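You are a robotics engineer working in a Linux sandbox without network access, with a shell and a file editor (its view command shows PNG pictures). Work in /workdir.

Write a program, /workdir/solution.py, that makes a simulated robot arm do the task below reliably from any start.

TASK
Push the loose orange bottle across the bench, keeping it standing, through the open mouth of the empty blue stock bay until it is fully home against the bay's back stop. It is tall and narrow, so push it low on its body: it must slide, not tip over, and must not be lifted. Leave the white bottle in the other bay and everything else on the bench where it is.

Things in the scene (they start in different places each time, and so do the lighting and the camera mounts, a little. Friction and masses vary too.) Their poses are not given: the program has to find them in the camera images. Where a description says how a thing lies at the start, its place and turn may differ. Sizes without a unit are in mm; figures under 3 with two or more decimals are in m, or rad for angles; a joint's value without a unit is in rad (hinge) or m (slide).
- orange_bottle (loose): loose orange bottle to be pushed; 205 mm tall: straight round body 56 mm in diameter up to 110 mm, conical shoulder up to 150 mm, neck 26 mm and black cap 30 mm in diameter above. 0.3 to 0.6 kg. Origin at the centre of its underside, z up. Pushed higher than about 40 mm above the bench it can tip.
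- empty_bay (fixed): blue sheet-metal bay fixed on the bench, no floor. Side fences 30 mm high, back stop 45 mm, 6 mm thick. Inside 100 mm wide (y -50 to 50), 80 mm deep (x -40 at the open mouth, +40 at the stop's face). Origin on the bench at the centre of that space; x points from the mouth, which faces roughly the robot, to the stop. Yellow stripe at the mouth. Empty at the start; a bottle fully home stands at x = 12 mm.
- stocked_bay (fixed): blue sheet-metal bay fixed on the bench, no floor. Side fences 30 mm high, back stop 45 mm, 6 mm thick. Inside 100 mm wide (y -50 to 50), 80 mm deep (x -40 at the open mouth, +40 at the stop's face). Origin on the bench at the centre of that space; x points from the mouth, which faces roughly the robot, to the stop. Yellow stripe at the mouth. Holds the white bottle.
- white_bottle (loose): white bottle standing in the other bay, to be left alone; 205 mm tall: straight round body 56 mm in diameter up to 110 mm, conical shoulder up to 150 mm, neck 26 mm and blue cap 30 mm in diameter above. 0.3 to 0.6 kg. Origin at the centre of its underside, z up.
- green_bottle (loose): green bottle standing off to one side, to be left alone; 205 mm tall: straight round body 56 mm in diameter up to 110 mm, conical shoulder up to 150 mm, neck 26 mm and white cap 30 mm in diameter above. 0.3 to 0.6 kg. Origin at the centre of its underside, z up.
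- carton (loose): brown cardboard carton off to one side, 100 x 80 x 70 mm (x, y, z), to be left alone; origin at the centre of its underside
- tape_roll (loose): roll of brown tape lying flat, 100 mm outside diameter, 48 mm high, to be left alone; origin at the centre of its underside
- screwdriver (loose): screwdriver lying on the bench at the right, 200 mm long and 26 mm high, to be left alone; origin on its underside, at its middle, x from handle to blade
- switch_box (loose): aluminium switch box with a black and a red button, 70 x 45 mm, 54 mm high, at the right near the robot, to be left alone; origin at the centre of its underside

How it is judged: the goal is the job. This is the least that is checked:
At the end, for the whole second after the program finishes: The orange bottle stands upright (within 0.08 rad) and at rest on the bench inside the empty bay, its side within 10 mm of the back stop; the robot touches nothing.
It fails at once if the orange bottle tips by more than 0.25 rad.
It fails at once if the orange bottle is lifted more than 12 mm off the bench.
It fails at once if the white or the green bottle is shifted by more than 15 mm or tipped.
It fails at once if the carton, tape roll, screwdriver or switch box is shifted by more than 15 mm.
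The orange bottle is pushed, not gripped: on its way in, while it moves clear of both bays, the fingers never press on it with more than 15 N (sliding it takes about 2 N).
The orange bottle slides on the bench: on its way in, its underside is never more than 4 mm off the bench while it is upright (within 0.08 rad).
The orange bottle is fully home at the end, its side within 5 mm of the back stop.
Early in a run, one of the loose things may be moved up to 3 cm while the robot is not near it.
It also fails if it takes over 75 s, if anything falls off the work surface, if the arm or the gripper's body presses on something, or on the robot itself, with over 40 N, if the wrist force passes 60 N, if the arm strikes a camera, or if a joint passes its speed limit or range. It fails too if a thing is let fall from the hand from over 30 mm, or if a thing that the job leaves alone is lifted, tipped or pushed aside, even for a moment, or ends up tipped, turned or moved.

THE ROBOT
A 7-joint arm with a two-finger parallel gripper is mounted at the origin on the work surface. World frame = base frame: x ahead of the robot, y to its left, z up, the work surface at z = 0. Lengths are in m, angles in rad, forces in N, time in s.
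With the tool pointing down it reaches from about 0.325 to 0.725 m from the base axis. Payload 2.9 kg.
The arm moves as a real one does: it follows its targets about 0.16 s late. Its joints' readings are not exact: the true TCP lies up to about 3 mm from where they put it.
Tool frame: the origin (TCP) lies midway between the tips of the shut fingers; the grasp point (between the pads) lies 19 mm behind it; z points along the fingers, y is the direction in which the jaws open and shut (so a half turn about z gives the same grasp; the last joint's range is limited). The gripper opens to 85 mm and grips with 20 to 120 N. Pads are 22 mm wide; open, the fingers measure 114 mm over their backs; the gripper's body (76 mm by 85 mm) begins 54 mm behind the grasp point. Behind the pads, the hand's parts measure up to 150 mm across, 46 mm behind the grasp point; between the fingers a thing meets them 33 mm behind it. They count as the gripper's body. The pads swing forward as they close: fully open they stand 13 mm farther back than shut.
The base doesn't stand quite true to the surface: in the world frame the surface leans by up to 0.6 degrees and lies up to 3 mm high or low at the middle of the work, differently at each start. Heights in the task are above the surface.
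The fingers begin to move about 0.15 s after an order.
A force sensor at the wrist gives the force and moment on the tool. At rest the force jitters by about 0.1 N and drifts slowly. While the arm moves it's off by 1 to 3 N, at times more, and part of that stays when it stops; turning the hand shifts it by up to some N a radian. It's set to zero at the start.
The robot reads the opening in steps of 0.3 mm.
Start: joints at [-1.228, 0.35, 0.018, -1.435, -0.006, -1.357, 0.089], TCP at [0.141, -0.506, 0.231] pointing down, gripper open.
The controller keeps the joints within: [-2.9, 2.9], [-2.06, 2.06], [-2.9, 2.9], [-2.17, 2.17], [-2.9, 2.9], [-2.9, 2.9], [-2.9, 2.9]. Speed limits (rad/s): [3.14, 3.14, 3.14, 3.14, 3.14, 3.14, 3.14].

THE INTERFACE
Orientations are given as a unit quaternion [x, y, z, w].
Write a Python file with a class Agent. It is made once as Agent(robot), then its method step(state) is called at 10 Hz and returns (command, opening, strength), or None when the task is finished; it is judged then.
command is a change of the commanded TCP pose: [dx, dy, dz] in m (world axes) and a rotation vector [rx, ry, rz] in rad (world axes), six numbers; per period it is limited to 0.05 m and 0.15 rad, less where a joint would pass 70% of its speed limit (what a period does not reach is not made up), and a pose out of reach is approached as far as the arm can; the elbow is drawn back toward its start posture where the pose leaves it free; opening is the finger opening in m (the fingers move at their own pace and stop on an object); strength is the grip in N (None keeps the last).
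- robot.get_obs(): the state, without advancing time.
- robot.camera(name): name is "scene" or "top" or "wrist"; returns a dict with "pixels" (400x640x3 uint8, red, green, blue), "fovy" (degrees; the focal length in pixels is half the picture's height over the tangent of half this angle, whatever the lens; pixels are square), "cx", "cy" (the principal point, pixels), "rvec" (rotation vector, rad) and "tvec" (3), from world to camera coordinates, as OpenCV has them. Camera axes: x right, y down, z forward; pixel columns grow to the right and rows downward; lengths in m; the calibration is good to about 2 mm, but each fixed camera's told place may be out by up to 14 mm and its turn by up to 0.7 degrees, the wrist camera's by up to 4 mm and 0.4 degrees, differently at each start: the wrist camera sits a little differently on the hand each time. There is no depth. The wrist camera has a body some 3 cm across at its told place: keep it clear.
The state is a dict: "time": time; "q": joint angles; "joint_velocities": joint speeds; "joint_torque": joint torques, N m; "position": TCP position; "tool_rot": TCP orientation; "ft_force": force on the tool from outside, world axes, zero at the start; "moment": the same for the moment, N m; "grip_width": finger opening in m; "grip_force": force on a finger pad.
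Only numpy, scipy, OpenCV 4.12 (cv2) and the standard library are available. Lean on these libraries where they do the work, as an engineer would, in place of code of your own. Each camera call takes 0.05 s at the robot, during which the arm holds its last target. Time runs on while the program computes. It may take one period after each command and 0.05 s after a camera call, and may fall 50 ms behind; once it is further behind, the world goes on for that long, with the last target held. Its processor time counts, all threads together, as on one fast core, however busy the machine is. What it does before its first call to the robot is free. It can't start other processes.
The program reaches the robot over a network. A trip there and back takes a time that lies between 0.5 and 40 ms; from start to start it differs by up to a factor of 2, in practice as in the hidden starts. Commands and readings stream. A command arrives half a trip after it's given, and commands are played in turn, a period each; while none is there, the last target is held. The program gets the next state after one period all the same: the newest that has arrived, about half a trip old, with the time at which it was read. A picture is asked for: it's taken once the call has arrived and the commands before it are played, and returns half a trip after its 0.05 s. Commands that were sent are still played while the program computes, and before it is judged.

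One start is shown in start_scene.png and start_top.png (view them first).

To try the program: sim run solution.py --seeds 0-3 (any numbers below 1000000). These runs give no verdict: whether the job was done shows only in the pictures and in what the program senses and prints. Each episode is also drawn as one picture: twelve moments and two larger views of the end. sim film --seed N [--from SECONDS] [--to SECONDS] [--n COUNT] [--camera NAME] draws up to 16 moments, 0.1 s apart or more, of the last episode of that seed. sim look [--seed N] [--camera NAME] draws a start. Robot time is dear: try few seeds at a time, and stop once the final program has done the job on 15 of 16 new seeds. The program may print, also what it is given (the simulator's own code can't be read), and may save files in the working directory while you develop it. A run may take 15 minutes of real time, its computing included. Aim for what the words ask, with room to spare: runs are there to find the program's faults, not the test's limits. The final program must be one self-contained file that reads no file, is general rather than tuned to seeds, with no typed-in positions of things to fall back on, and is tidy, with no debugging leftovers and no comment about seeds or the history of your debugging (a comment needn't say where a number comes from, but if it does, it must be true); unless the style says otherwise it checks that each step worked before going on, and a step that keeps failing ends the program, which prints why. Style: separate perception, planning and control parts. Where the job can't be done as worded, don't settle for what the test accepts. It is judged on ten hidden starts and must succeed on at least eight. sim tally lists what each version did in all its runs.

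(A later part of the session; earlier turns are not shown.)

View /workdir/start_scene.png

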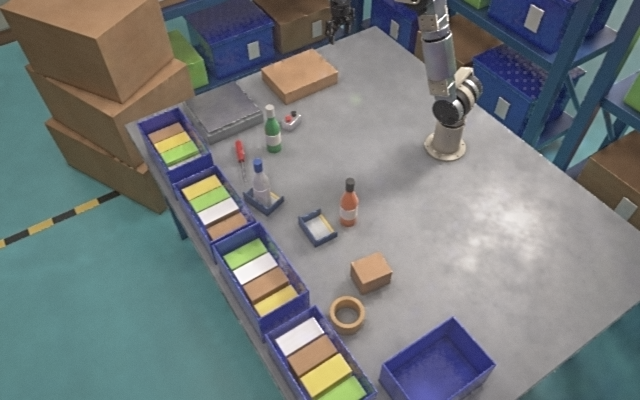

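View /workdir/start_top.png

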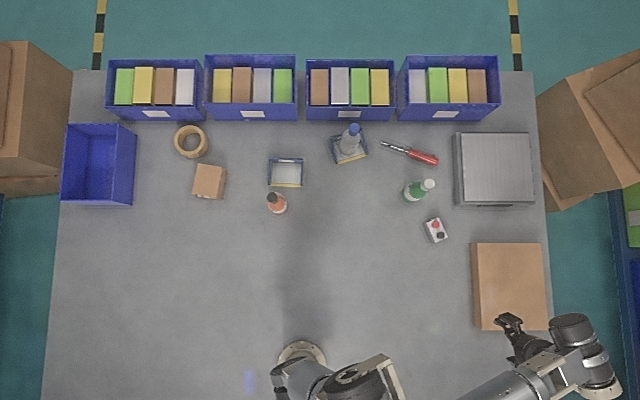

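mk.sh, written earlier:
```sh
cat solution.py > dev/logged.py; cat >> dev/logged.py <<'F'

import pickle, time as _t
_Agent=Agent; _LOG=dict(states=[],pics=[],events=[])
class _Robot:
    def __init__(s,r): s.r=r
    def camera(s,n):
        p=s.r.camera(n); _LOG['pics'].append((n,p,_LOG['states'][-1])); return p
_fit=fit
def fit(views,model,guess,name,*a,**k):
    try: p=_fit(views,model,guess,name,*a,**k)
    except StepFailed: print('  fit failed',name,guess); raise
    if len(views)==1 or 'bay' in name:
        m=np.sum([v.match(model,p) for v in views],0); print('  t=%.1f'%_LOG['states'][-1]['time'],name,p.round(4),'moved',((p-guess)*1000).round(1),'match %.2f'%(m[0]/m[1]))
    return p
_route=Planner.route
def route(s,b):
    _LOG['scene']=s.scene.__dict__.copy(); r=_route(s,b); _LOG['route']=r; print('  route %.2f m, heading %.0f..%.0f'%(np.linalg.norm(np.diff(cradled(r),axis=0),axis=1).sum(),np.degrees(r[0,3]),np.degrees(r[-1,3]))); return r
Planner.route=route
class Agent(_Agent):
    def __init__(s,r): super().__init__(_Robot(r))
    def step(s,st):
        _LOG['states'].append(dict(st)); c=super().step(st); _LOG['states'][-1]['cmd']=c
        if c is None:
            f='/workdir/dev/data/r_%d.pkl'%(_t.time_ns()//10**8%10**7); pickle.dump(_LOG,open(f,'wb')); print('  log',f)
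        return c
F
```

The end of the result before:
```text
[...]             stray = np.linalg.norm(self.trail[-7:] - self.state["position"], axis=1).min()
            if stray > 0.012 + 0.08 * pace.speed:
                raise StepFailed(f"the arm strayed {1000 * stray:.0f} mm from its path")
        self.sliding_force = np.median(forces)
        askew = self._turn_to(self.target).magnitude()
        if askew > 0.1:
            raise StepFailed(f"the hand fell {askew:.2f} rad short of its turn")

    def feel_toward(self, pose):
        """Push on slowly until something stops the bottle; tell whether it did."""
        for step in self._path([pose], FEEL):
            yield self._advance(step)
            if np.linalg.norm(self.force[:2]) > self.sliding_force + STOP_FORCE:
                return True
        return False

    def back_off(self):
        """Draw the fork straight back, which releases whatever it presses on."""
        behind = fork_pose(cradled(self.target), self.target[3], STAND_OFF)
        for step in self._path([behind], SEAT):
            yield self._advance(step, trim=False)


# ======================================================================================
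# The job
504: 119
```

```bash
cd /workdir && cat -n solution.py
```

```bash
cd /workdir && cat dev/mk.sh dev/show.py dev/ed.py dev/diff.py; cat dev/out.txt; ls -lt dev/data | head -50
```

```text
     1	"""Push the orange bottle into the empty stock bay.
     2	
     3	The half-open fingers form a fork that cradles the bottle low on its body. The hand leans back
     4	from the bottle and swings round it to steer, so one continuous push takes the bottle home.
     5	
     6	  Perception  fits models of the bays and bottles to the pictures and maps the other clutter.
     7	  Planning    searches over bottle place and fork heading for a reachable, collision-free push.
     8	  Control     moves the hand and watches the wrist force.
     9	  Agent       runs the steps of the job and checks each of them.
    10	"""
    11	from dataclasses import dataclass
    12	
    13	import cv2
    14	import numpy as np
    15	from scipy import ndimage, optimize, sparse
    16	from scipy.sparse.csgraph import dijkstra
    17	from scipy.spatial.transform import Rotation
    18	
    19	cv2.setNumThreads(1)
    20	
    21	
    22	class StepFailed(Exception):
    23	    """A step of the job did not work; the message says why."""
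    24	
    25	
    26	# ======================================================================================
    27	# Geometry (m, rad)
    28	# ======================================================================================
    29	
    30	BOTTLE_RADIUS, CAP_RADIUS = 0.028, 0.015
    31	BODY_TOP, SHOULDER_TOP, BOTTLE_TOP = 0.110, 0.150, 0.205
    32	BAY_HALF_DEPTH, BAY_HALF_WIDTH, BAY_WALL = 0.040, 0.050, 0.006
    33	FENCE_HEIGHT, STOP_HEIGHT = 0.030, 0.045
    34	CARTON_HEIGHT = 0.070
    35	HOME_X = BAY_HALF_DEPTH - BOTTLE_RADIUS
    36	
    37	FORK_GAP = 0.040            # finger opening
    38	FORK_TILT = np.radians(33)  # lean of the hand, enough to keep the wrist camera off the bottle
    39	FORK_HEIGHT = 0.017         # of the TCP; the pads' upper corners touch about 8 mm higher
    40	TIP_SETBACK = 0.003         # of the fingertips behind the TCP at this opening
    41	PAD_HALF_WIDTH = 0.011
    42	# Horizontal distance from the TCP to the axis of a bottle seated in the fork.
    43	FORK_REACH = (np.sqrt(BOTTLE_RADIUS ** 2 - (FORK_GAP / 2) ** 2)
    44	              + PAD_HALF_WIDTH * np.cos(FORK_TILT) - TIP_SETBACK * np.sin(FORK_TILT))
    45	
    46	# Spheres (x, y, z, radius) in the tool frame that cover the hand at the fork's opening.
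    47	FINGER_SPHERES = np.array([(x, side * y, z, r) for side in (-1, 1) for x, y, z, r in [
    48	    (-0.006, 0.023, -0.007, 0.007), (0.006, 0.023, -0.007, 0.007),
    49	    (-0.005, 0.025, -0.020, 0.009), (0.005, 0.025, -0.020, 0.009),
    50	    (-0.005, 0.027, -0.035, 0.011), (0.005, 0.027, -0.035, 0.011),
    51	    (0, 0.024, -0.055, 0.018), (0, 0.018, -0.080, 0.022),
    52	    (0, 0.041, -0.050, 0.014), (0, 0.047, -0.063, 0.015), (0, 0.053, -0.077, 0.016),
    53	    (0, 0.056, -0.094, 0.017)]])
    54	BODY_SPHERES = np.array([(0, 0, -0.11, 0.042), (0, 0, -0.14, 0.042), (0, 0, -0.17, 0.040),
    55	                         (0, 0, -0.21, 0.034), (0, 0, -0.24, 0.034), (0, 0, -0.27, 0.034),
    56	                         (0, 0, -0.31, 0.040)])
    57	CAMERA_SPHERE = np.array([0.069, 0.008, -0.141, 0.022])
    58	HAND_SPHERES = np.vstack([FINGER_SPHERES, BODY_SPHERES, CAMERA_SPHERE])
    59	
    60	SHOULDER = np.array([0, 0, 0.2278])
    61	WRIST_LENGTH = 0.3128       # from the TCP back to the wrist joint
    62	# The wrist motor sticks out from the tool axis. Its direction in the tool's xy plane follows
    63	# from the swing, the hand's heading as measured from straight out (pairs, in degrees).
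    64	MOTOR_DIRECTION = np.radians([(-150, 105), (-60, 160), (-45, 178), (-30, 210), (0, 275),
    65	                              (30, 348), (60, 370), (150, 420)])
    66	MOTOR_SPHERES = np.array([(0.05, 0.0), (0.095, -0.3), (0.095, 0.3)])  # offset, turn from that
    67	MOTOR_RADIUS = 0.042
    68	
    69	# The part of the bench that is mapped, as a grid indexed [x, y].
    70	MAP_CELL = 0.005
    71	MAP_ORIGIN = np.array([0.15, -0.65])
    72	MAP_SHAPE = (160, 260)
    73	MAP_XY = MAP_ORIGIN + MAP_CELL * np.moveaxis(np.indices(MAP_SHAPE), 0, -1)
    74	
    75	
    76	def unit(angle):
    77	    return np.stack([np.cos(angle), np.sin(angle)], axis=-1)
    78	
    79	
    80	def wrap(angle):
    81	    return (angle + np.pi) % (2 * np.pi) - np.pi
    82	
    83	
    84	def turn(points, angle):
    85	    """Points (..., 2 or 3) turned about the vertical; the angle broadcasts against them."""
    86	    c, s = np.cos(angle), np.sin(angle)
    87	    x, y = points[..., 0], points[..., 1]
    88	    columns = [c * x - s * y, s * x + c * y] + ([points[..., 2]] if points.shape[-1] == 3 else [])
    89	    return np.stack(np.broadcast_arrays(*columns), axis=-1)
    90	
    91	
    92	def to_world(pose, points):
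    93	    """Points given in the frame of a thing at pose (x, y[, yaw])."""
    94	    points = turn(np.asarray(points, float), pose[2] if len(pose) > 2 else 0.0)
    95	    points[..., :2] += pose[:2]
    96	    return points
    97	
    98	
    99	def to_local(pose, xy):
   100	    return turn(xy - pose[:2], -pose[2])
   101	
   102	
   103	def hand_rotation(heading, tilt):
   104	    """Fingers pointing down and toward the heading, jaws level, wrist camera uppermost."""
   105	    angles = np.stack(np.broadcast_arrays(heading, -tilt, np.pi), axis=-1)
   106	    return Rotation.from_euler("ZYX", angles)
   107	
   108	
   109	def fork_pose(bottle, heading, back=0.0):
   110	    """Hand pose (x, y, z, heading, tilt) that stands `back` short of cradling the bottle."""
   111	    xy = bottle - (FORK_REACH + back) * unit(heading)
   112	    columns = xy[..., 0], xy[..., 1], FORK_HEIGHT, heading, FORK_TILT
   113	    return np.stack(np.broadcast_arrays(*columns), axis=-1)
   114	
   115	
   116	def cradled(pose):
   117	    """The place of a bottle seated in the fork at this hand pose."""
   118	    return pose[..., :2] + FORK_REACH * unit(pose[..., 3])
   119	
   120	
   121	def bearing(xy):
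   122	    return np.arctan2(xy[..., 1], xy[..., 0])
   123	
   124	
   125	def wrist_reach(poses):
   126	    """Distance from the shoulder to the wrist at hand poses (n, 5)."""
   127	    axis = hand_rotation(poses[:, 3], poses[:, 4]).apply([0, 0, 1])
   128	    return np.linalg.norm(poses[:, :3] - WRIST_LENGTH * axis - SHOULDER, axis=1)
   129	
   130	
   131	# ======================================================================================
   132	# Perception
   133	# ======================================================================================
   134	
   135	# Hue (degrees), hue tolerance, and the saturation at which a pixel is half believed.
   136	COLOURS = {"orange": (15, 8, 0.19), "green": (132, 25, 0.16), "blue": (223, 13, 0.15),
   137	           "yellow": (40, 12, 0.17), "red": (358, 9, 0.25), "any": (0, 360, 0.15)}
   138	# Standing turn of the wrist camera against its told pose, in camera axes; found by making
   139	# overlapping views of the bays agree.
   140	WRIST_CAMERA_TURN = Rotation.from_rotvec([0.0, 0.009, -0.009])
   141	
   142	
   143	def frustum(z0, r0, z1, r1):
   144	    ring = unit(np.linspace(0, 2 * np.pi, 32, endpoint=False))
   145	    return np.vstack([np.c_[r * ring, np.full(len(ring), z)] for z, r in ((z0, r0), (z1, r1))])
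   146	
   147	
   148	def box(xs, ys, zs):
   149	    return np.array([(x, y, z) for x in xs for y in ys for z in zs])
   150	
   151	
   152	def bottle_model(body, cap):
   153	    """A model is a list of (colour or None, convex solid), in drawing order from below."""
   154	    label_bottom, label_top, cap_bottom, r = 0.035, 0.085, 0.162, BOTTLE_RADIUS
   155	    return [(body, frustum(0, r, label_bottom, r)),
   156	            (None, frustum(label_bottom, r + 0.0005, label_top, r + 0.0005)),
   157	            (body, frustum(label_top, r, BODY_TOP, r)),
   158	            (body, frustum(BODY_TOP, r, SHOULDER_TOP, 0.013)),
   159	            (body, frustum(SHOULDER_TOP, 0.013, cap_bottom, 0.013)),
   160	            (cap, frustum(cap_bottom, CAP_RADIUS, BOTTLE_TOP, CAP_RADIUS))]
   161	
   162	
   163	def bay_model():
   164	    d, w, t = BAY_HALF_DEPTH, BAY_HALF_WIDTH, BAY_WALL
   165	    return [("yellow", box((-d, -d + 0.010), (-w - t, w + t), (0,))),
   166	            ("blue", box((-d, d), (w, w + t), (0, FENCE_HEIGHT))),
   167	            ("blue", box((-d, d), (-w - t, -w), (0, FENCE_HEIGHT))),
   168	            ("blue", box((d, d + t), (-w - t, w + t), (0, STOP_HEIGHT)))]
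   169	
   170	
   171	ORANGE_BOTTLE = bottle_model("orange", None)
   172	GREEN_BOTTLE = bottle_model("green", None)
   173	WHITE_BOTTLE = bottle_model(None, "blue")
   174	BAY = bay_model()
   175	
   176	
   177	class View:
   178	    """A calibrated picture; a wrist picture comes with the robot's state.
   179	    Evidence for a colour runs from -1 to 1 and is 0 where the fingers are in the way."""
   180	
   181	    def __init__(self, picture, state=None):
   182	        pixels = picture["pixels"].astype(np.float32) / 255
   183	        self.shape = pixels.shape[:2]
   184	        self.focal = self.shape[0] / 2 / np.tan(np.radians(picture["fovy"]) / 2)
   185	        self.centre = np.array([picture["cx"], picture["cy"]], float)
   186	        self.rotation = Rotation.from_rotvec(np.ravel(picture["rvec"])).as_matrix()
   187	        self.translation = np.ravel(picture["tvec"])
   188	        self.place = -self.rotation.T @ self.translation
   189	        self.hsv = cv2.cvtColor(self._white_balanced(pixels), cv2.COLOR_RGB2HSV)
   190	        self.visible = np.ones(self.shape, np.float32)
   191	        self._evidence = {}
   192	        if state is not None:
   193	            self.rotation = WRIST_CAMERA_TURN.inv().as_matrix() @ self.rotation
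   194	            self.translation = -self.rotation @ self.place
   195	            self._hide_fingers(state)
   196	
   197	    @staticmethod
   198	    def _white_balanced(pixels):
   199	        sample = pixels[::4, ::4].reshape(-1, 3)
   200	        high, low = sample.max(axis=1), sample.min(axis=1)
   201	        grey = sample[(high > 0.25) & (high - low < 0.16 * high)]
   202	        if len(grey) < 100:
   203	            return pixels
   204	        tint = np.median(grey / grey.mean(axis=1, keepdims=True), axis=0)
   205	        return pixels / tint.astype(np.float32)
   206	
   207	    def _hide_fingers(self, state):
   208	        tool = Rotation.from_quat(state["tool_rot"])
   209	        ball = Rotation.create_group("I").apply([0.36, 0.48, 0.8])
   210	        solids = [(None, state["position"] + tool.apply(s[:3] + s[3] * ball))
   211	                  for s in FINGER_SPHERES]
   212	        self.visible[self.silhouette(solids, (0, 0), grow=10)] = 0
   213	
   214	    def evidence(self, colour):
   215	        if colour not in self._evidence:
   216	            hue, tolerance, saturation = COLOURS[colour]
   217	            h, s, v = cv2.split(self.hsv)
   218	            off = np.abs((h - hue + 180) % 360 - 180)
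   219	            belief = (np.clip((tolerance - off) / 4 + 0.5, 0, 1)
   220	                      * np.clip(s / saturation - 0.5, 0, 1)
   221	                      * np.clip((s * v - 0.02) / 0.02, 0, 1))
   222	            self._evidence[colour] = (2 * belief - 1) * self.visible
   223	        return self._evidence[colour]
   224	
   225	    def outline(self, points):
   226	        """The pixel outline of the part of a convex solid that is in front of the camera."""
   227	        local = points @ self.rotation.T + self.translation
   228	        local = local[local[:, 2] > 0.01]
   229	        if len(local) < 3:
   230	            return None
   231	        pixels = self.focal * local[:, :2] / local[:, 2:] + self.centre
   232	        return cv2.convexHull(pixels.astype(np.float32))[:, 0]
   233	
   234	    def silhouette(self, model, pose, grow):
   235	        mask = np.zeros(self.shape, np.uint8)
   236	        for _, solid in model:
   237	            outline = self.outline(to_world(pose, solid))
   238	            if outline is not None:
   239	                cv2.fillConvexPoly(mask, np.int32(np.round(outline)), 1)
   240	        return cv2.dilate(mask, np.ones((2 * grow + 1,) * 2, np.uint8)) > 0
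   241	
   242	    def hidden_by(self, bottles):
   243	        """Pixel weights that leave out what the bottles at these places cover."""
   244	        weight = np.ones(self.shape, np.float32)
   245	        for place in bottles:
   246	            weight[self.silhouette(WHITE_BOTTLE, place, grow=2)] = 0
   247	        return weight
   248	
   249	    def match(self, model, pose, weight=None):
   250	        """Summed evidence under the model's coloured parts, and their visible area (pixels)."""
   251	        parts = [(colour, self.outline(to_world(pose, solid))) for colour, solid in model]
   252	        parts = [part for part in parts if part[1] is not None]
   253	        if not parts:
   254	            return 0.0, 0.0
   255	        corners = np.vstack([outline for _, outline in parts])
   256	        low = np.maximum(corners.min(axis=0).astype(int) - 2, 0)
   257	        high = np.minimum(corners.max(axis=0).astype(int) + 3, self.shape[::-1])
   258	        if np.any(high <= low):
   259	            return 0.0, 0.0
   260	        window = np.s_[low[1]:high[1], low[0]:high[0]]
   261	        size = high - low
   262	        zoom = int(np.clip(300 / size.max(), 1, 4))
   263	        score = area = 0.0
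   264	        for wanted in sorted({colour for colour, _ in parts if colour}):
   265	            drawing = np.zeros(zoom * size[::-1], np.uint8)
   266	            for colour, outline in parts:
   267	                polygon = np.int32(((outline - low + 0.5) * zoom - 0.5) * 16)
   268	                cv2.fillConvexPoly(drawing, polygon, 255 * (colour == wanted), shift=4)
   269	            drawing = cv2.resize(drawing, size, interpolation=cv2.INTER_AREA)
   270	            cover = drawing * self.visible[window] / 255
   271	            if weight is not None:
   272	                cover *= weight[window]
   273	            score += float(np.sum(cover * self.evidence(wanted)[window]))
   274	            area += float(cover.sum())
   275	        return score, area
   276	
   277	    def overhead(self, image, z):
   278	        """The image as it lies on the map grid at height z; 0 outside the picture."""
   279	        intrinsic = np.array([[self.focal, 0, self.centre[0]],
   280	                              [0, self.focal, self.centre[1]], [0, 0, 1]])
   281	        origin = self.rotation @ np.r_[MAP_ORIGIN, z] + self.translation
   282	        plane = np.c_[self.rotation[:, 1] * MAP_CELL, self.rotation[:, 0] * MAP_CELL, origin]
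   283	        return cv2.warpPerspective(image, intrinsic @ plane, MAP_SHAPE[::-1],
   284	                                   flags=cv2.INTER_LINEAR | cv2.WARP_INVERSE_MAP)
   285	
   286	
   287	def climb(score, start, steps):
   288	    """The local maximum of score near start, found to about a fiftieth of the given steps."""
< truncated lines 289-687 >
... the fork may touch the bottle
   688	FOLDED_SLOWDOWN = 2.0
   689	
   690	
   691	@dataclass(frozen=True)
   692	class Pace:
   693	    speed: float        # m/s
   694	    turn_rate: float    # rad/s
   695	    ramp: float         # s to get up to speed
   696	
   697	
   698	TRAVEL = Pace(0.35, 1.2, 0.5)
   699	DESCEND = Pace(0.12, 0.6, 0.4)
   700	PUSH = Pace(0.05, 0.6, 0.4)
   701	SEAT = Pace(0.025, 0.3, 0.3)
   702	FEEL = Pace(0.006, 0.1, 0.1)
   703	
   704	COLLISION_FORCE = 13.0      # N; sliding the bottle takes a few
   705	RECOIL_STEPS = 7            # periods of motion that are undone at once after a collision
   706	STOP_FORCE = 4.0            # N above the sliding force, once the bottle meets the back stop
   707	# Friction makes the leaning fingers drag the bottle down or up. Outside this band of upward
   708	# force on the hand (N), the hand gives way by EASE_GAIN (m per N and period) up to EASE_LIMIT.
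   709	EASE_BAND, EASE_GAIN, EASE_LIMIT = (-1.0, 2.0), 0.00008, 0.003
   710	# Joint friction pulls the hand off its path. Near the bench, this share of the error beyond the
   711	# deadband is taken out each period, allowing for the arm's delay (in periods).
   712	TRIM_GAIN, TRIM_DEADBAND, ARM_DELAY = 0.15, 0.0015, 2.3
   713	
   714	
   715	class Hand:
   716	    """Moves the hand through poses (x, y, z, heading, tilt). Moves are generators of commands."""
   717	
   718	    def __init__(self):
   719	        self.state = None
   720	        self.target = None          # the pose last commanded, without the easing
   721	        self.eased = 0.0            # height by which the hand has given way
   722	        self.trail = []             # the positions aimed at in this move, latest last
   723	        self.force_zero = np.zeros(3)
   724	        self.sliding_force = 0.0    # typical horizontal force during the last push
   725	
   726	    @property
   727	    def pose(self):
   728	        position = np.asarray(self.state["position"])
   729	        heading, pitch, _ = Rotation.from_quat(self.state["tool_rot"]).as_euler("ZYX")
   730	        return np.r_[position, bearing(position) + wrap(heading - bearing(position)), -pitch]
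   731	
   732	    @property
   733	    def force(self):
   734	        return self.state["ft_force"] - self.force_zero
   735	
   736	    def zero_force(self):
   737	        self.force_zero = np.array(self.state["ft_force"])
   738	
   739	    def hold(self, steps):
   740	        for _ in range(steps):
   741	            yield np.zeros(6)
   742	
   743	    @staticmethod
   744	    def _timed(poses, pace, caution=1.0):
   745	        """The path through the poses, sampled once a period, with gentle starts and stops."""
   746	        change = np.diff(poses, axis=0)
   747	        durations = np.hypot(np.linalg.norm(change[:, :3], axis=1) / pace.speed,
   748	                             np.linalg.norm(change[:, 3:], axis=1) / pace.turn_rate)
   749	        # With the elbow at its limit, small moves of the hand take large ones of the joints.
   750	        folded = np.interp(wrist_reach(poses[1:]), [0.35, 0.43], [FOLDED_SLOWDOWN, 1])
   751	        durations *= np.maximum(folded, caution)
   752	        times = np.r_[0, np.cumsum(durations)]
   753	        steps, ramp = int(times[-1] / PERIOD) + 1, round(pace.ramp / PERIOD)
   754	        rate = np.convolve(np.ones(steps), np.hanning(ramp + 2)[1:-1])
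   755	        clock = times[-1] * np.r_[0, np.cumsum(rate)] / rate.sum()
   756	        return np.stack([np.interp(clock, times, column) for column in poses.T], axis=1)
   757	
   758	    def _turn_to(self, pose):
   759	        return hand_rotation(*pose[3:]) * Rotation.from_quat(self.state["tool_rot"]).inv()
   760	
   761	    def _make_up_lost_motion(self):
   762	        """Commands are relative, and what the arm could not follow is lost: start afresh."""
   763	        pose = self.pose
   764	        if (self.target is None or np.linalg.norm(pose[:3] - self.target[:3]) > 0.006
   765	                or self._turn_to(self.target).magnitude() > 0.03):
   766	            self.target, self.eased = pose, 0.0
   767	            yield np.r_[0, 0, 0, self._turn_to(pose).as_rotvec()]
   768	
   769	    def _advance(self, pose, trim=True):
   770	        """The command that takes the target to the next pose."""
   771	        correction = np.zeros(3)
   772	        if pose[2] < NEAR_BENCH:
   773	            excess = self.force[2] - np.clip(self.force[2], *EASE_BAND)
   774	            self.eased = np.clip(self.eased + EASE_GAIN * excess, -EASE_LIMIT, EASE_LIMIT)
   775	            if trim and self.trail[-3][2] < NEAR_BENCH:
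   776	                due = self.trail[-2] + (ARM_DELAY - 2) * (self.trail[-3] - self.trail[-2])
   777	                error = due - self.state["position"]
   778	                correction = TRIM_GAIN * (error - np.clip(error, -TRIM_DEADBAND, TRIM_DEADBAND))
   779	        else:
   780	            self.eased = 0.0
   781	        self.trail.append(pose[:3] + (0, 0, self.eased))
   782	        swing = hand_rotation(*pose[3:]) * hand_rotation(*self.target[3:]).inv()
   783	        self.target = pose
   784	        return np.r_[self.trail[-1] - self.trail[-2] + correction, swing.as_rotvec()]
   785	
   786	    def _path(self, poses, pace, caution=1.0):
   787	        """Begin a move: its poses, one per period, with a pause at the end."""
   788	        self.trail = [self.target[:3] + (0, 0, self.eased)] * 3
   789	        path = self._timed(np.vstack([self.target, poses]), pace, caution)
   790	        return np.vstack([path[1:]] + [path[-1]] * SETTLE_STEPS)
   791	
   792	    def move(self, poses, pace, caution=1.0):
   793	        """Go through the poses and settle. Fails on a collision or if the arm leaves the path."""
   794	        yield from self._make_up_lost_motion()
   795	        passed, forces = [self.target], []
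   796	        for pose in self._path(poses, pace, caution):
   797	            yield self._advance(pose)
   798	            passed.append(pose)
   799	            forces.append(np.linalg.norm(self.force[:2]))
   800	            force = np.linalg.norm(self.force)
   801	            if force > COLLISION_FORCE:
   802	                yield self._advance(passed[max(len(passed) - RECOIL_STEPS, 0)], trim=False)
   803	                yield from self.hold(SETTLE_STEPS)
   804	                raise StepFailed(f"the hand met a force of {force:.0f} N")
   805	            stray = np.linalg.norm(self.trail[-7:] - self.state["position"], axis=1).min()
   806	            if stray > 0.012 + 0.08 * pace.speed:
   807	                raise StepFailed(f"the arm strayed {1000 * stray:.0f} mm from its path")
   808	        self.sliding_force = np.median(forces)
   809	        askew = self._turn_to(self.target).magnitude()
   810	        if askew > 0.1:
   811	            raise StepFailed(f"the hand fell {askew:.2f} rad short of its turn")
   812	
   813	    def feel_toward(self, pose):
   814	        """Push on slowly until something stops the bottle; tell whether it did."""
   815	        for step in self._path([pose], FEEL):
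   816	            yield self._advance(step)
   817	            if np.linalg.norm(self.force[:2]) > self.sliding_force + STOP_FORCE:
   818	                return True
   819	        return False
   820	
   821	    def back_off(self):
   822	        """Draw the fork straight back, which releases whatever it presses on."""
   823	        behind = fork_pose(cradled(self.target), self.target[3], STAND_OFF)
   824	        for step in self._path([behind], SEAT):
   825	            yield self._advance(step, trim=False)
   826	
   827	
   828	# ======================================================================================
   829	# The job
   830	# ======================================================================================
   831	
   832	LAST_START = 52.0           # s; a later attempt would not finish in time
   833	DEADLINE = 73.0
   834	ATTEMPTS = 3
   835	SEAT_TOLERANCE = 0.012
   836	HOME_TOLERANCE = 0.0035
   837	
   838	
   839	class Agent:
   840	    def __init__(self, robot):
   841	        self.robot = robot
   842	        self.hand = Hand()
   843	        self.job = self._job()
   844	
   845	    def step(self, state):
   846	        self.hand.state = state
   847	        if state["time"] > DEADLINE:
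   848	            print("Stopped: out of time.")
   849	            return None
   850	        try:
   851	            command = next(self.job, None)
   852	        except StepFailed as failure:
   853	            print(f"Stopped: {failure}.")
   854	            return None
   855	        return None if command is None else (command, FORK_GAP, None)
   856	
   857	    def _job(self):
   858	        parking = np.r_[self.hand.pose[:2], TRAVEL_HEIGHT, self.hand.pose[3:]]
   859	        scene = yield from self._retry(self._survey, parking)
   860	        planner = Planner(scene)
   861	        yield from self._retry(self._stock, scene, planner)
   862	
   863	    def _retry(self, step, *arguments):
   864	        for attempt in range(1, ATTEMPTS + 1):
   865	            try:
   866	                return (yield from step(*arguments))
   867	            except StepFailed as failure:
   868	                yield from self._withdraw()
   869	                if attempt == ATTEMPTS or self.hand.state["time"] > LAST_START:
   870	                    raise
   871	                print(f"Trying again: {failure}.")
   872	
   873	    def _wrist_view(self):
   874	        return View(self.robot.camera("wrist"), self.hand.state)
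   875	
   876	    def _survey(self, parking):
   877	        """Look with the wrist camera, then with the fixed ones, the arm parked out of their way.
   878	        If something was moved meanwhile, look once more."""
   879	        for _ in range(2):
   880	            before, wrist = View(self.robot.camera("top")), []
   881	            for poses in SURVEY_MOVES:
   882	                yield from self.hand.move(poses, TRAVEL)
   883	                wrist.append(self._wrist_view())
   884	            yield from self.hand.move([parking], TRAVEL)
   885	            fixed = [View(self.robot.camera(name)) for name in ("top", "scene")]
   886	            scene = perceive(wrist, fixed)
   887	            if not others_moved(before, fixed[0], scene.bottle):
   888	                break
   889	            print("Looking again: something was moved.")
   890	        return scene
   891	
   892	    def _inspect(self, scene):
   893	        """Update the bottle's place from a close look, and return the view."""
   894	        yield from self.hand.move([inspection_pose(scene)], TRAVEL)
   895	        view = self._wrist_view()
   896	        guess = spot_bottle([view], "orange", near=scene.bottle)
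   897	        scene.bottle = fit([view], ORANGE_BOTTLE, guess, "orange bottle")
   898	        return view
   899	
   900	    def _stock(self, scene, planner):
   901	        """One attempt at the whole push."""
   902	        if abs(self.hand.state["grip_width"] - FORK_GAP) > 0.003:
   903	            raise StepFailed("the fingers did not take up the fork's opening")
   904	        yield from self._inspect(scene)
   905	        route = planner.route(scene.bottle)
   906	        descent = way_up(fork_pose(scene.bottle, route[0, 3], STAND_OFF))[::-1]
   907	        yield from self.hand.move(descent[:1], TRAVEL)
   908	        yield from self.hand.move(descent[1:], DESCEND)
   909	        self.hand.zero_force()
   910	        yield from self.hand.move(route[:1], SEAT)
   911	        shift = yield from self._push(scene, route, planner.caution(route))
   912	        yield from self._press_home(scene, shift)
   913	        yield from self._withdraw()
   914	        yield from self._check_home(scene)
   915	
   916	    def _push(self, scene, route, caution):
   917	        """Follow the route leg by leg. The survey and the close looks on the way are about
   918	        equally exact, so the route is shifted halfway to where these show the bay.
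   919	        Returns that shift."""
   920	        shift = np.zeros(2)
   921	        for leg in split_into_legs(route):
   922	            view, seat_error = self._check_fork(scene)
   923	            # Once pushed, the bottle is seated, and the error in its place is the camera's own.
   924	            seen = bay_shift(view, scene) if leg[0] > 0 else None
   925	            new_shift = shift if seen is None else (seen - seat_error) / 2
   926	            poses = route[leg]
   927	            blend = np.minimum(np.linspace(0, 2, len(leg)), 1)[:, None]
   928	            poses[:, :2] += shift + blend * (new_shift - shift)
   929	            shift = new_shift
   930	            try:
   931	                yield from self.hand.move(poses, PUSH, caution[leg])
   932	            finally:
   933	                scene.bottle = cradled(self.hand.pose)
   934	        self._check_fork(scene)
   935	        return shift
   936	
   937	    def _check_fork(self, scene):
   938	        """Make sure that the bottle is in the fork; returns the view and the bottle's offset."""
   939	        view, expected = self._wrist_view(), cradled(self.hand.pose)
   940	        scene.bottle = fit([view], ORANGE_BOTTLE, expected, "bottle in the fork")
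   941	        error = scene.bottle - expected
   942	        if np.linalg.norm(error) > SEAT_TOLERANCE:
   943	            raise StepFailed(f"the bottle is {1000 * np.linalg.norm(error):.0f} mm out of the fork")
   944	        return view, error
   945	
   946	    def _press_home(self, scene, shift):
   947	        """Creep along the bay until the back stop is felt."""
   948	        pose, bay = self.hand.target, scene.bay + np.r_[shift, 0]
   949	        side = to_local(bay, cradled(pose))[1]
   950	        beyond = fork_pose(to_world(bay, [HOME_X + 1.5 * DEPTH_DOUBT, side]), pose[3])
   951	        felt = yield from self.hand.feel_toward(beyond)
   952	        scene.bottle = cradled(self.hand.pose)
   953	        if not felt:
   954	            raise StepFailed("the back stop was not felt")
   955	
   956	    def _withdraw(self):
   957	        """Back the fork off the bottle and lift the hand clear."""
   958	        if self.hand.pose[2] < NEAR_BENCH:
   959	            yield from self.hand.back_off()
   960	        if self.hand.pose[2] < TRAVEL_HEIGHT - 0.02:
   961	            yield from self.hand.move(way_up(self.hand.target)[1:], DESCEND)
   962	
   963	    def _check_home(self, scene):
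   964	        view = yield from self._inspect(scene)
   965	        bay = fit([view], BAY, scene.bay, "bay", scene.other_bottles + [scene.bottle])
   966	        gap = HOME_X - to_local(bay, scene.bottle)[0]
   967	        if gap > HOME_TOLERANCE:
   968	            raise StepFailed(f"the bottle stands {1000 * gap:.1f} mm short of the back stop")
   969	        print(f"Done: the bottle is home (gap to the back stop seen as {1000 * gap:.1f} mm).")
```

```text
cat solution.py > dev/logged.py; cat >> dev/logged.py <<'F'

import pickle, time as _t
_Agent=Agent; _LOG=dict(states=[],pics=[],events=[])
class _Robot:
    def __init__(s,r): s.r=r
    def camera(s,n):
        p=s.r.camera(n); _LOG['pics'].append((n,p,_LOG['states'][-1])); return p
_fit=fit
def m0(V,m,p): a=np.sum([v.match(m,p) for v in V],0); return a[0]/a[1]
def fit(views,model,guess,name,*a,**k):
    try: p=_fit(views,model,guess,name,*a,**k)
    except StepFailed: print('  fit failed',name,guess); raise
    if m0(views,model,p)<(.1 if 'bay' in name else .4) and name!='bay' or 'fork' in name and np.linalg.norm(p-guess)>.006:
        m=np.sum([v.match(model,p,v.hidden_by(a[0]) if a else None) for v in views],0); print('  t=%.1f'%_LOG['states'][-1]['time'],name,p.round(4),'moved',((p-guess)*1000).round(1),'match %.2f'%(m[0]/m[1]))
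    return p
_bs=bay_shift
_adv=Hand._advance; _LOG['stray']=[0]
def adv(s,pose,trim=True):
    if pose[2]<.03 and s.trail[-min(7,len(s.trail))][2]<.03 and trim: _LOG['stray'].append(np.linalg.norm(ndimage.zoom(np.array(s.trail[-6:]),(8,1),order=1)-s.state['position'],axis=1).min())
    return _adv(s,pose,trim)
Hand._advance=adv
_route=Planner.route
def route(s,b):
    _LOG['scene']=s.scene.__dict__.copy(); r=_route(s,b); _LOG['route']=r; print('  route %.2f m, heading %.0f..%.0f'%(np.linalg.norm(np.diff(cradled(r),axis=0),axis=1).sum(),np.degrees(r[0,3]),np.degrees(r[-1,3]))); return r
Planner.route=route
class Agent(_Agent):
    def __init__(s,r): super().__init__(_Robot(r))
    def step(s,st):
        _LOG['states'].append(dict(st)); c=super().step(st); _LOG['states'][-1]['cmd']=c
        if c is None:
            s.robot.camera('scene'); low=[x for x in _LOG['states'] if x['position'][2]<.03]
            if low:
                b=_LOG['scene']['bay']; out=[x for x in low if np.linalg.norm(x['position'][:2]-b[:2])>.04] or low[:1]
                print('  outside bay: max force %.1f pad %.1f; z %.4f..%.4f'%(max(np.linalg.norm(x['ft_force']-low[0]['ft_force']) for x in out),max(x['grip_force'] for x in out),min(x['position'][2] for x in low),max(x['position'][2] for x in low if x['grip_force']>0)))
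            print('  path error max %.1f'%(1000*max(_LOG['stray']))); f='/workdir/dev/data/r_%d.pkl'%(_t.time_ns()//10**8%10**7); pickle.dump(_LOG,open(f,'wb')); print('  log',f)
        return c
F
import sys,pickle;sys.path[:0]=['dev','.']
from solution import *
np.set_printoptions(precision=4,suppress=True,linewidth=170)
def draw(v,pix,things):
    im=pix.copy();im[v.visible<.5,2]=160
    e=v.evidence('orange')>0; im[e&~ndimage.binary_erosion(e)]=(255,0,0)
    for m,p in things:
        for c,s in m:
            o=v.outline(to_world(p,s))
            if o is not None: cv2.polylines(im,[np.int32(o*16)],True,(0,255,255),1,cv2.LINE_AA,4)
    return im
if __name__=='__main__':
    L=pickle.load(open(sys.argv[1],'rb'));out=[]
    for n,p,st in L['pics']:
        if n!='wrist':continue
        v=View(p,st);h=Hand();h.state=st;th=[]
        if 'scene' in L: th+=[(BAY,L['scene']['bay'])]
        try: th.append((ORANGE_BOTTLE,fit([v],ORANGE_BOTTLE,cradled(h.pose) if h.pose[2]<.05 else spot_bottle([v],'orange'),'')))
        except StepFailed:pass
        out.append(draw(v,p['pixels'],th))
    out=out[int(sys.argv[2]):][:9];out+=[out[0]*0]*(-len(out)%3)
    cv2.imwrite('m.png',np.vstack([np.hstack(out[i:i+3]) for i in range(0,len(out),3)])[...,::-1])
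class Ed:
    def __init__(s,f): s.f=f;s.s=open(f).read()
    def rep(s,a,b):
        assert a in s.s,a
        s.s=s.s.replace(a,b)
    def cut(s,a,b,new):
        i=s.s.index(a);j=s.s.index(b,i) if b else len(s.s);s.s=s.s[:i]+new+s.s[j:]
    def save(s): open(s.f,'w').write(s.s)
from show import *
out=[]
for f in sys.argv[1:]:
    P=pickle.load(open(f,'rb'))['pics'];S=[p[1]['pixels'][90:340,200:440] for p in P if p[0]=='scene'];a,b=S[0],S[-1]
    out.append(np.vstack([b,np.uint8(np.clip(cv2.absdiff(a,b).astype(int)*3,0,255))]))
out+=[out[0]*0]*(-len(out)%4)
cv2.imwrite('m.png',cv2.resize(np.vstack([np.hstack(out[i:i+4]) for i in range(0,len(out),4)]),None,fx=1.8,fy=1.8)[...,::-1])
seed 100: ran (52.7 s, 2.38 s of it while the program computed)
  peaks (forces smoothed over 0.04 s; joint_speed as a share of its limit): {'wrist_N': 38.87, 'joint_speed': 0.43}
  printed:
      route 0.23 m, heading -105..15
    Trying again: the hand met a force of 30 N.
      route 0.38 m, heading -135..15
      t=43.4 bottle in the fork [ 0.5088 -0.3555] moved [-54.5 -64.4] match -0.07
    Trying again: the bottle is 84 mm out of the fork.
      t=50.4 orange bottle [ 0.5225 -0.34  ] moved [-2.5 -0. ] match 0.21
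    Stopped: there is no free way to push the bottle into the bay.
      outside bay: max force 35.7 pad 17.1; z 0.0107..0.0278
      path error max 9.5
      log /workdir/dev/data/r_2225800.pkl
seed 101: ran (45.74 s, 1.62 s of it while the program computed)
  peaks (forces smoothed over 0.04 s; joint_speed as a share of its limit): {'wrist_N': 15.64, 'joint_speed': 0.41}
  printed:
      route 0.22 m, heading -120..0
    Done: the bottle is home (gap to the back stop seen as 0.9 mm).
      outside bay: max force 5.0 pad 1.7; z 0.0116..0.0217
      path error max 6.2
      log /workdir/dev/data/r_2225624.pkl
seed 102: ran (37.85 s, 1.43 s of it while the program computed)
  peaks (forces smoothed over 0.04 s; joint_speed as a share of its limit): {'wrist_N': 9.92, 'joint_speed': 0.23}
  printed:
      t=9.8 stocked bay [ 0.6813 -0.2048 -0.1235] moved [ -3.7   0.2 -43.5] match 0.63
      route 0.21 m, heading -30..-15
      t=36.3 orange bottle [0.7151 0.0334] moved [ 5.1 -1.6] match 0.31
    Done: the bottle is home (gap to the back stop seen as -0.3 mm).
      outside bay: max force 3.7 pad 1.2; z 0.0129..0.0216
      path error max 5.1
      log /workdir/dev/data/r_2225502.pkl
seed 103: ran (43.23 s, 1.84 s of it while the program computed)
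  peaks (forces smoothed over 0.04 s; joint_speed as a share of its limit): {'wrist_N': 9.47, 'joint_speed': 0.45}
  printed:
      route 0.36 m, heading -60..15
      t=24.5 bottle in the fork [ 0.5118 -0.0763] moved [-4.1  0.1] match 0.21
      t=27.9 bottle in the fork [ 0.5707 -0.185 ] moved [-4.1 -0.9] match 0.18
      t=32.8 bottle in the fork [ 0.6778 -0.1989] moved [-0.3 -3.9] match 0.14
    Done: the bottle is home (gap to the back stop seen as -0.8 mm).
      outside bay: max force 3.1 pad 1.0; z 0.0127..0.0196
      path error max 10.5
      log /workdir/dev/data/r_2225589.pkl
seed 100 drawn, picture: /workdir/pics/film_27_100.png
seed 101 drawn, picture: /workdir/pics/film_27_101.png
seed 102 drawn, picture: /workdir/pics/film_27_102.png
seed 103 drawn, picture: /workdir/pics/film_27_103.png
4 run
total 278372
-rw-r--r-- 1 agent agent 10629499 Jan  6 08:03 r_2225800.pkl
-rw-r--r-- 1 agent agent  9821579 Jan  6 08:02 r_2225624.pkl
-rw-r--r-- 1 agent agent 10573407 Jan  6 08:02 r_2225589.pkl
-rw-r--r-- 1 agent agent  9769922 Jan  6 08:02 r_2225502.pkl
-rw-r--r-- 1 agent agent 13721307 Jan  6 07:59 r_2223447.pkl
-rw-r--r-- 1 agent agent  9016921 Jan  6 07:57 r_2222562.pkl
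-rw-r--r-- 1 agent agent  9042141 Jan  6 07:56 r_2221888.pkl
-rw-r--r-- 1 agent agent  9050351 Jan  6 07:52 r_2219732.pkl
-rw-r--r-- 1 agent agent  7335596 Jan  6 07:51 r_2218937.pkl
-rw-r--r-- 1 agent agent  9004681 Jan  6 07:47 r_2216392.pkl
-rw-r--r-- 1 agent agent  9796098 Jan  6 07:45 r_2215182.pkl
-rw-r--r-- 1 agent agent  7331221 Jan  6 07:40 r_2212031.pkl
-rw-r--r-- 1 agent agent  7334971 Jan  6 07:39 r_2211703.pkl
-rw-r--r-- 1 agent agent  8993971 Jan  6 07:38 r_2211359.pkl
-rw-r--r-- 1 agent agent  8267584 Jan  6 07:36 r_2210058.pkl
-rw-r--r-- 1 agent agent  9137540 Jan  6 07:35 r_2209219.pkl
-rw-r--r-- 1 agent agent  9043361 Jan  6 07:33 r_2208087.pkl
-rw-r--r-- 1 agent agent 11454372 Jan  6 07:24 r_2202474.pkl
-rw-r--r-- 1 agent agent  6232330 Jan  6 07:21 r_2201148.pkl
-rw-r--r-- 1 agent agent 21319674 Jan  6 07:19 lay.pkl
-rw-r--r-- 1 agent agent  9261667 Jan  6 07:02 sv3.pkl
-rw-r--r-- 1 agent agent  9261667 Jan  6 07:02 sv13.pkl
-rw-r--r-- 1 agent agent  9261667 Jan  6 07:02 sv25.pkl
-rw-r--r-- 1 agent agent  9261667 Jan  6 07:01 sv16.pkl
-rw-r--r-- 1 agent agent  9261667 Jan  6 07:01 sv14.pkl
-rw-r--r-- 1 agent agent 23207344 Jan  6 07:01 sv9.pkl
-rw-r--r-- 1 agent agent 18611291 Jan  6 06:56 probe.pkl
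```

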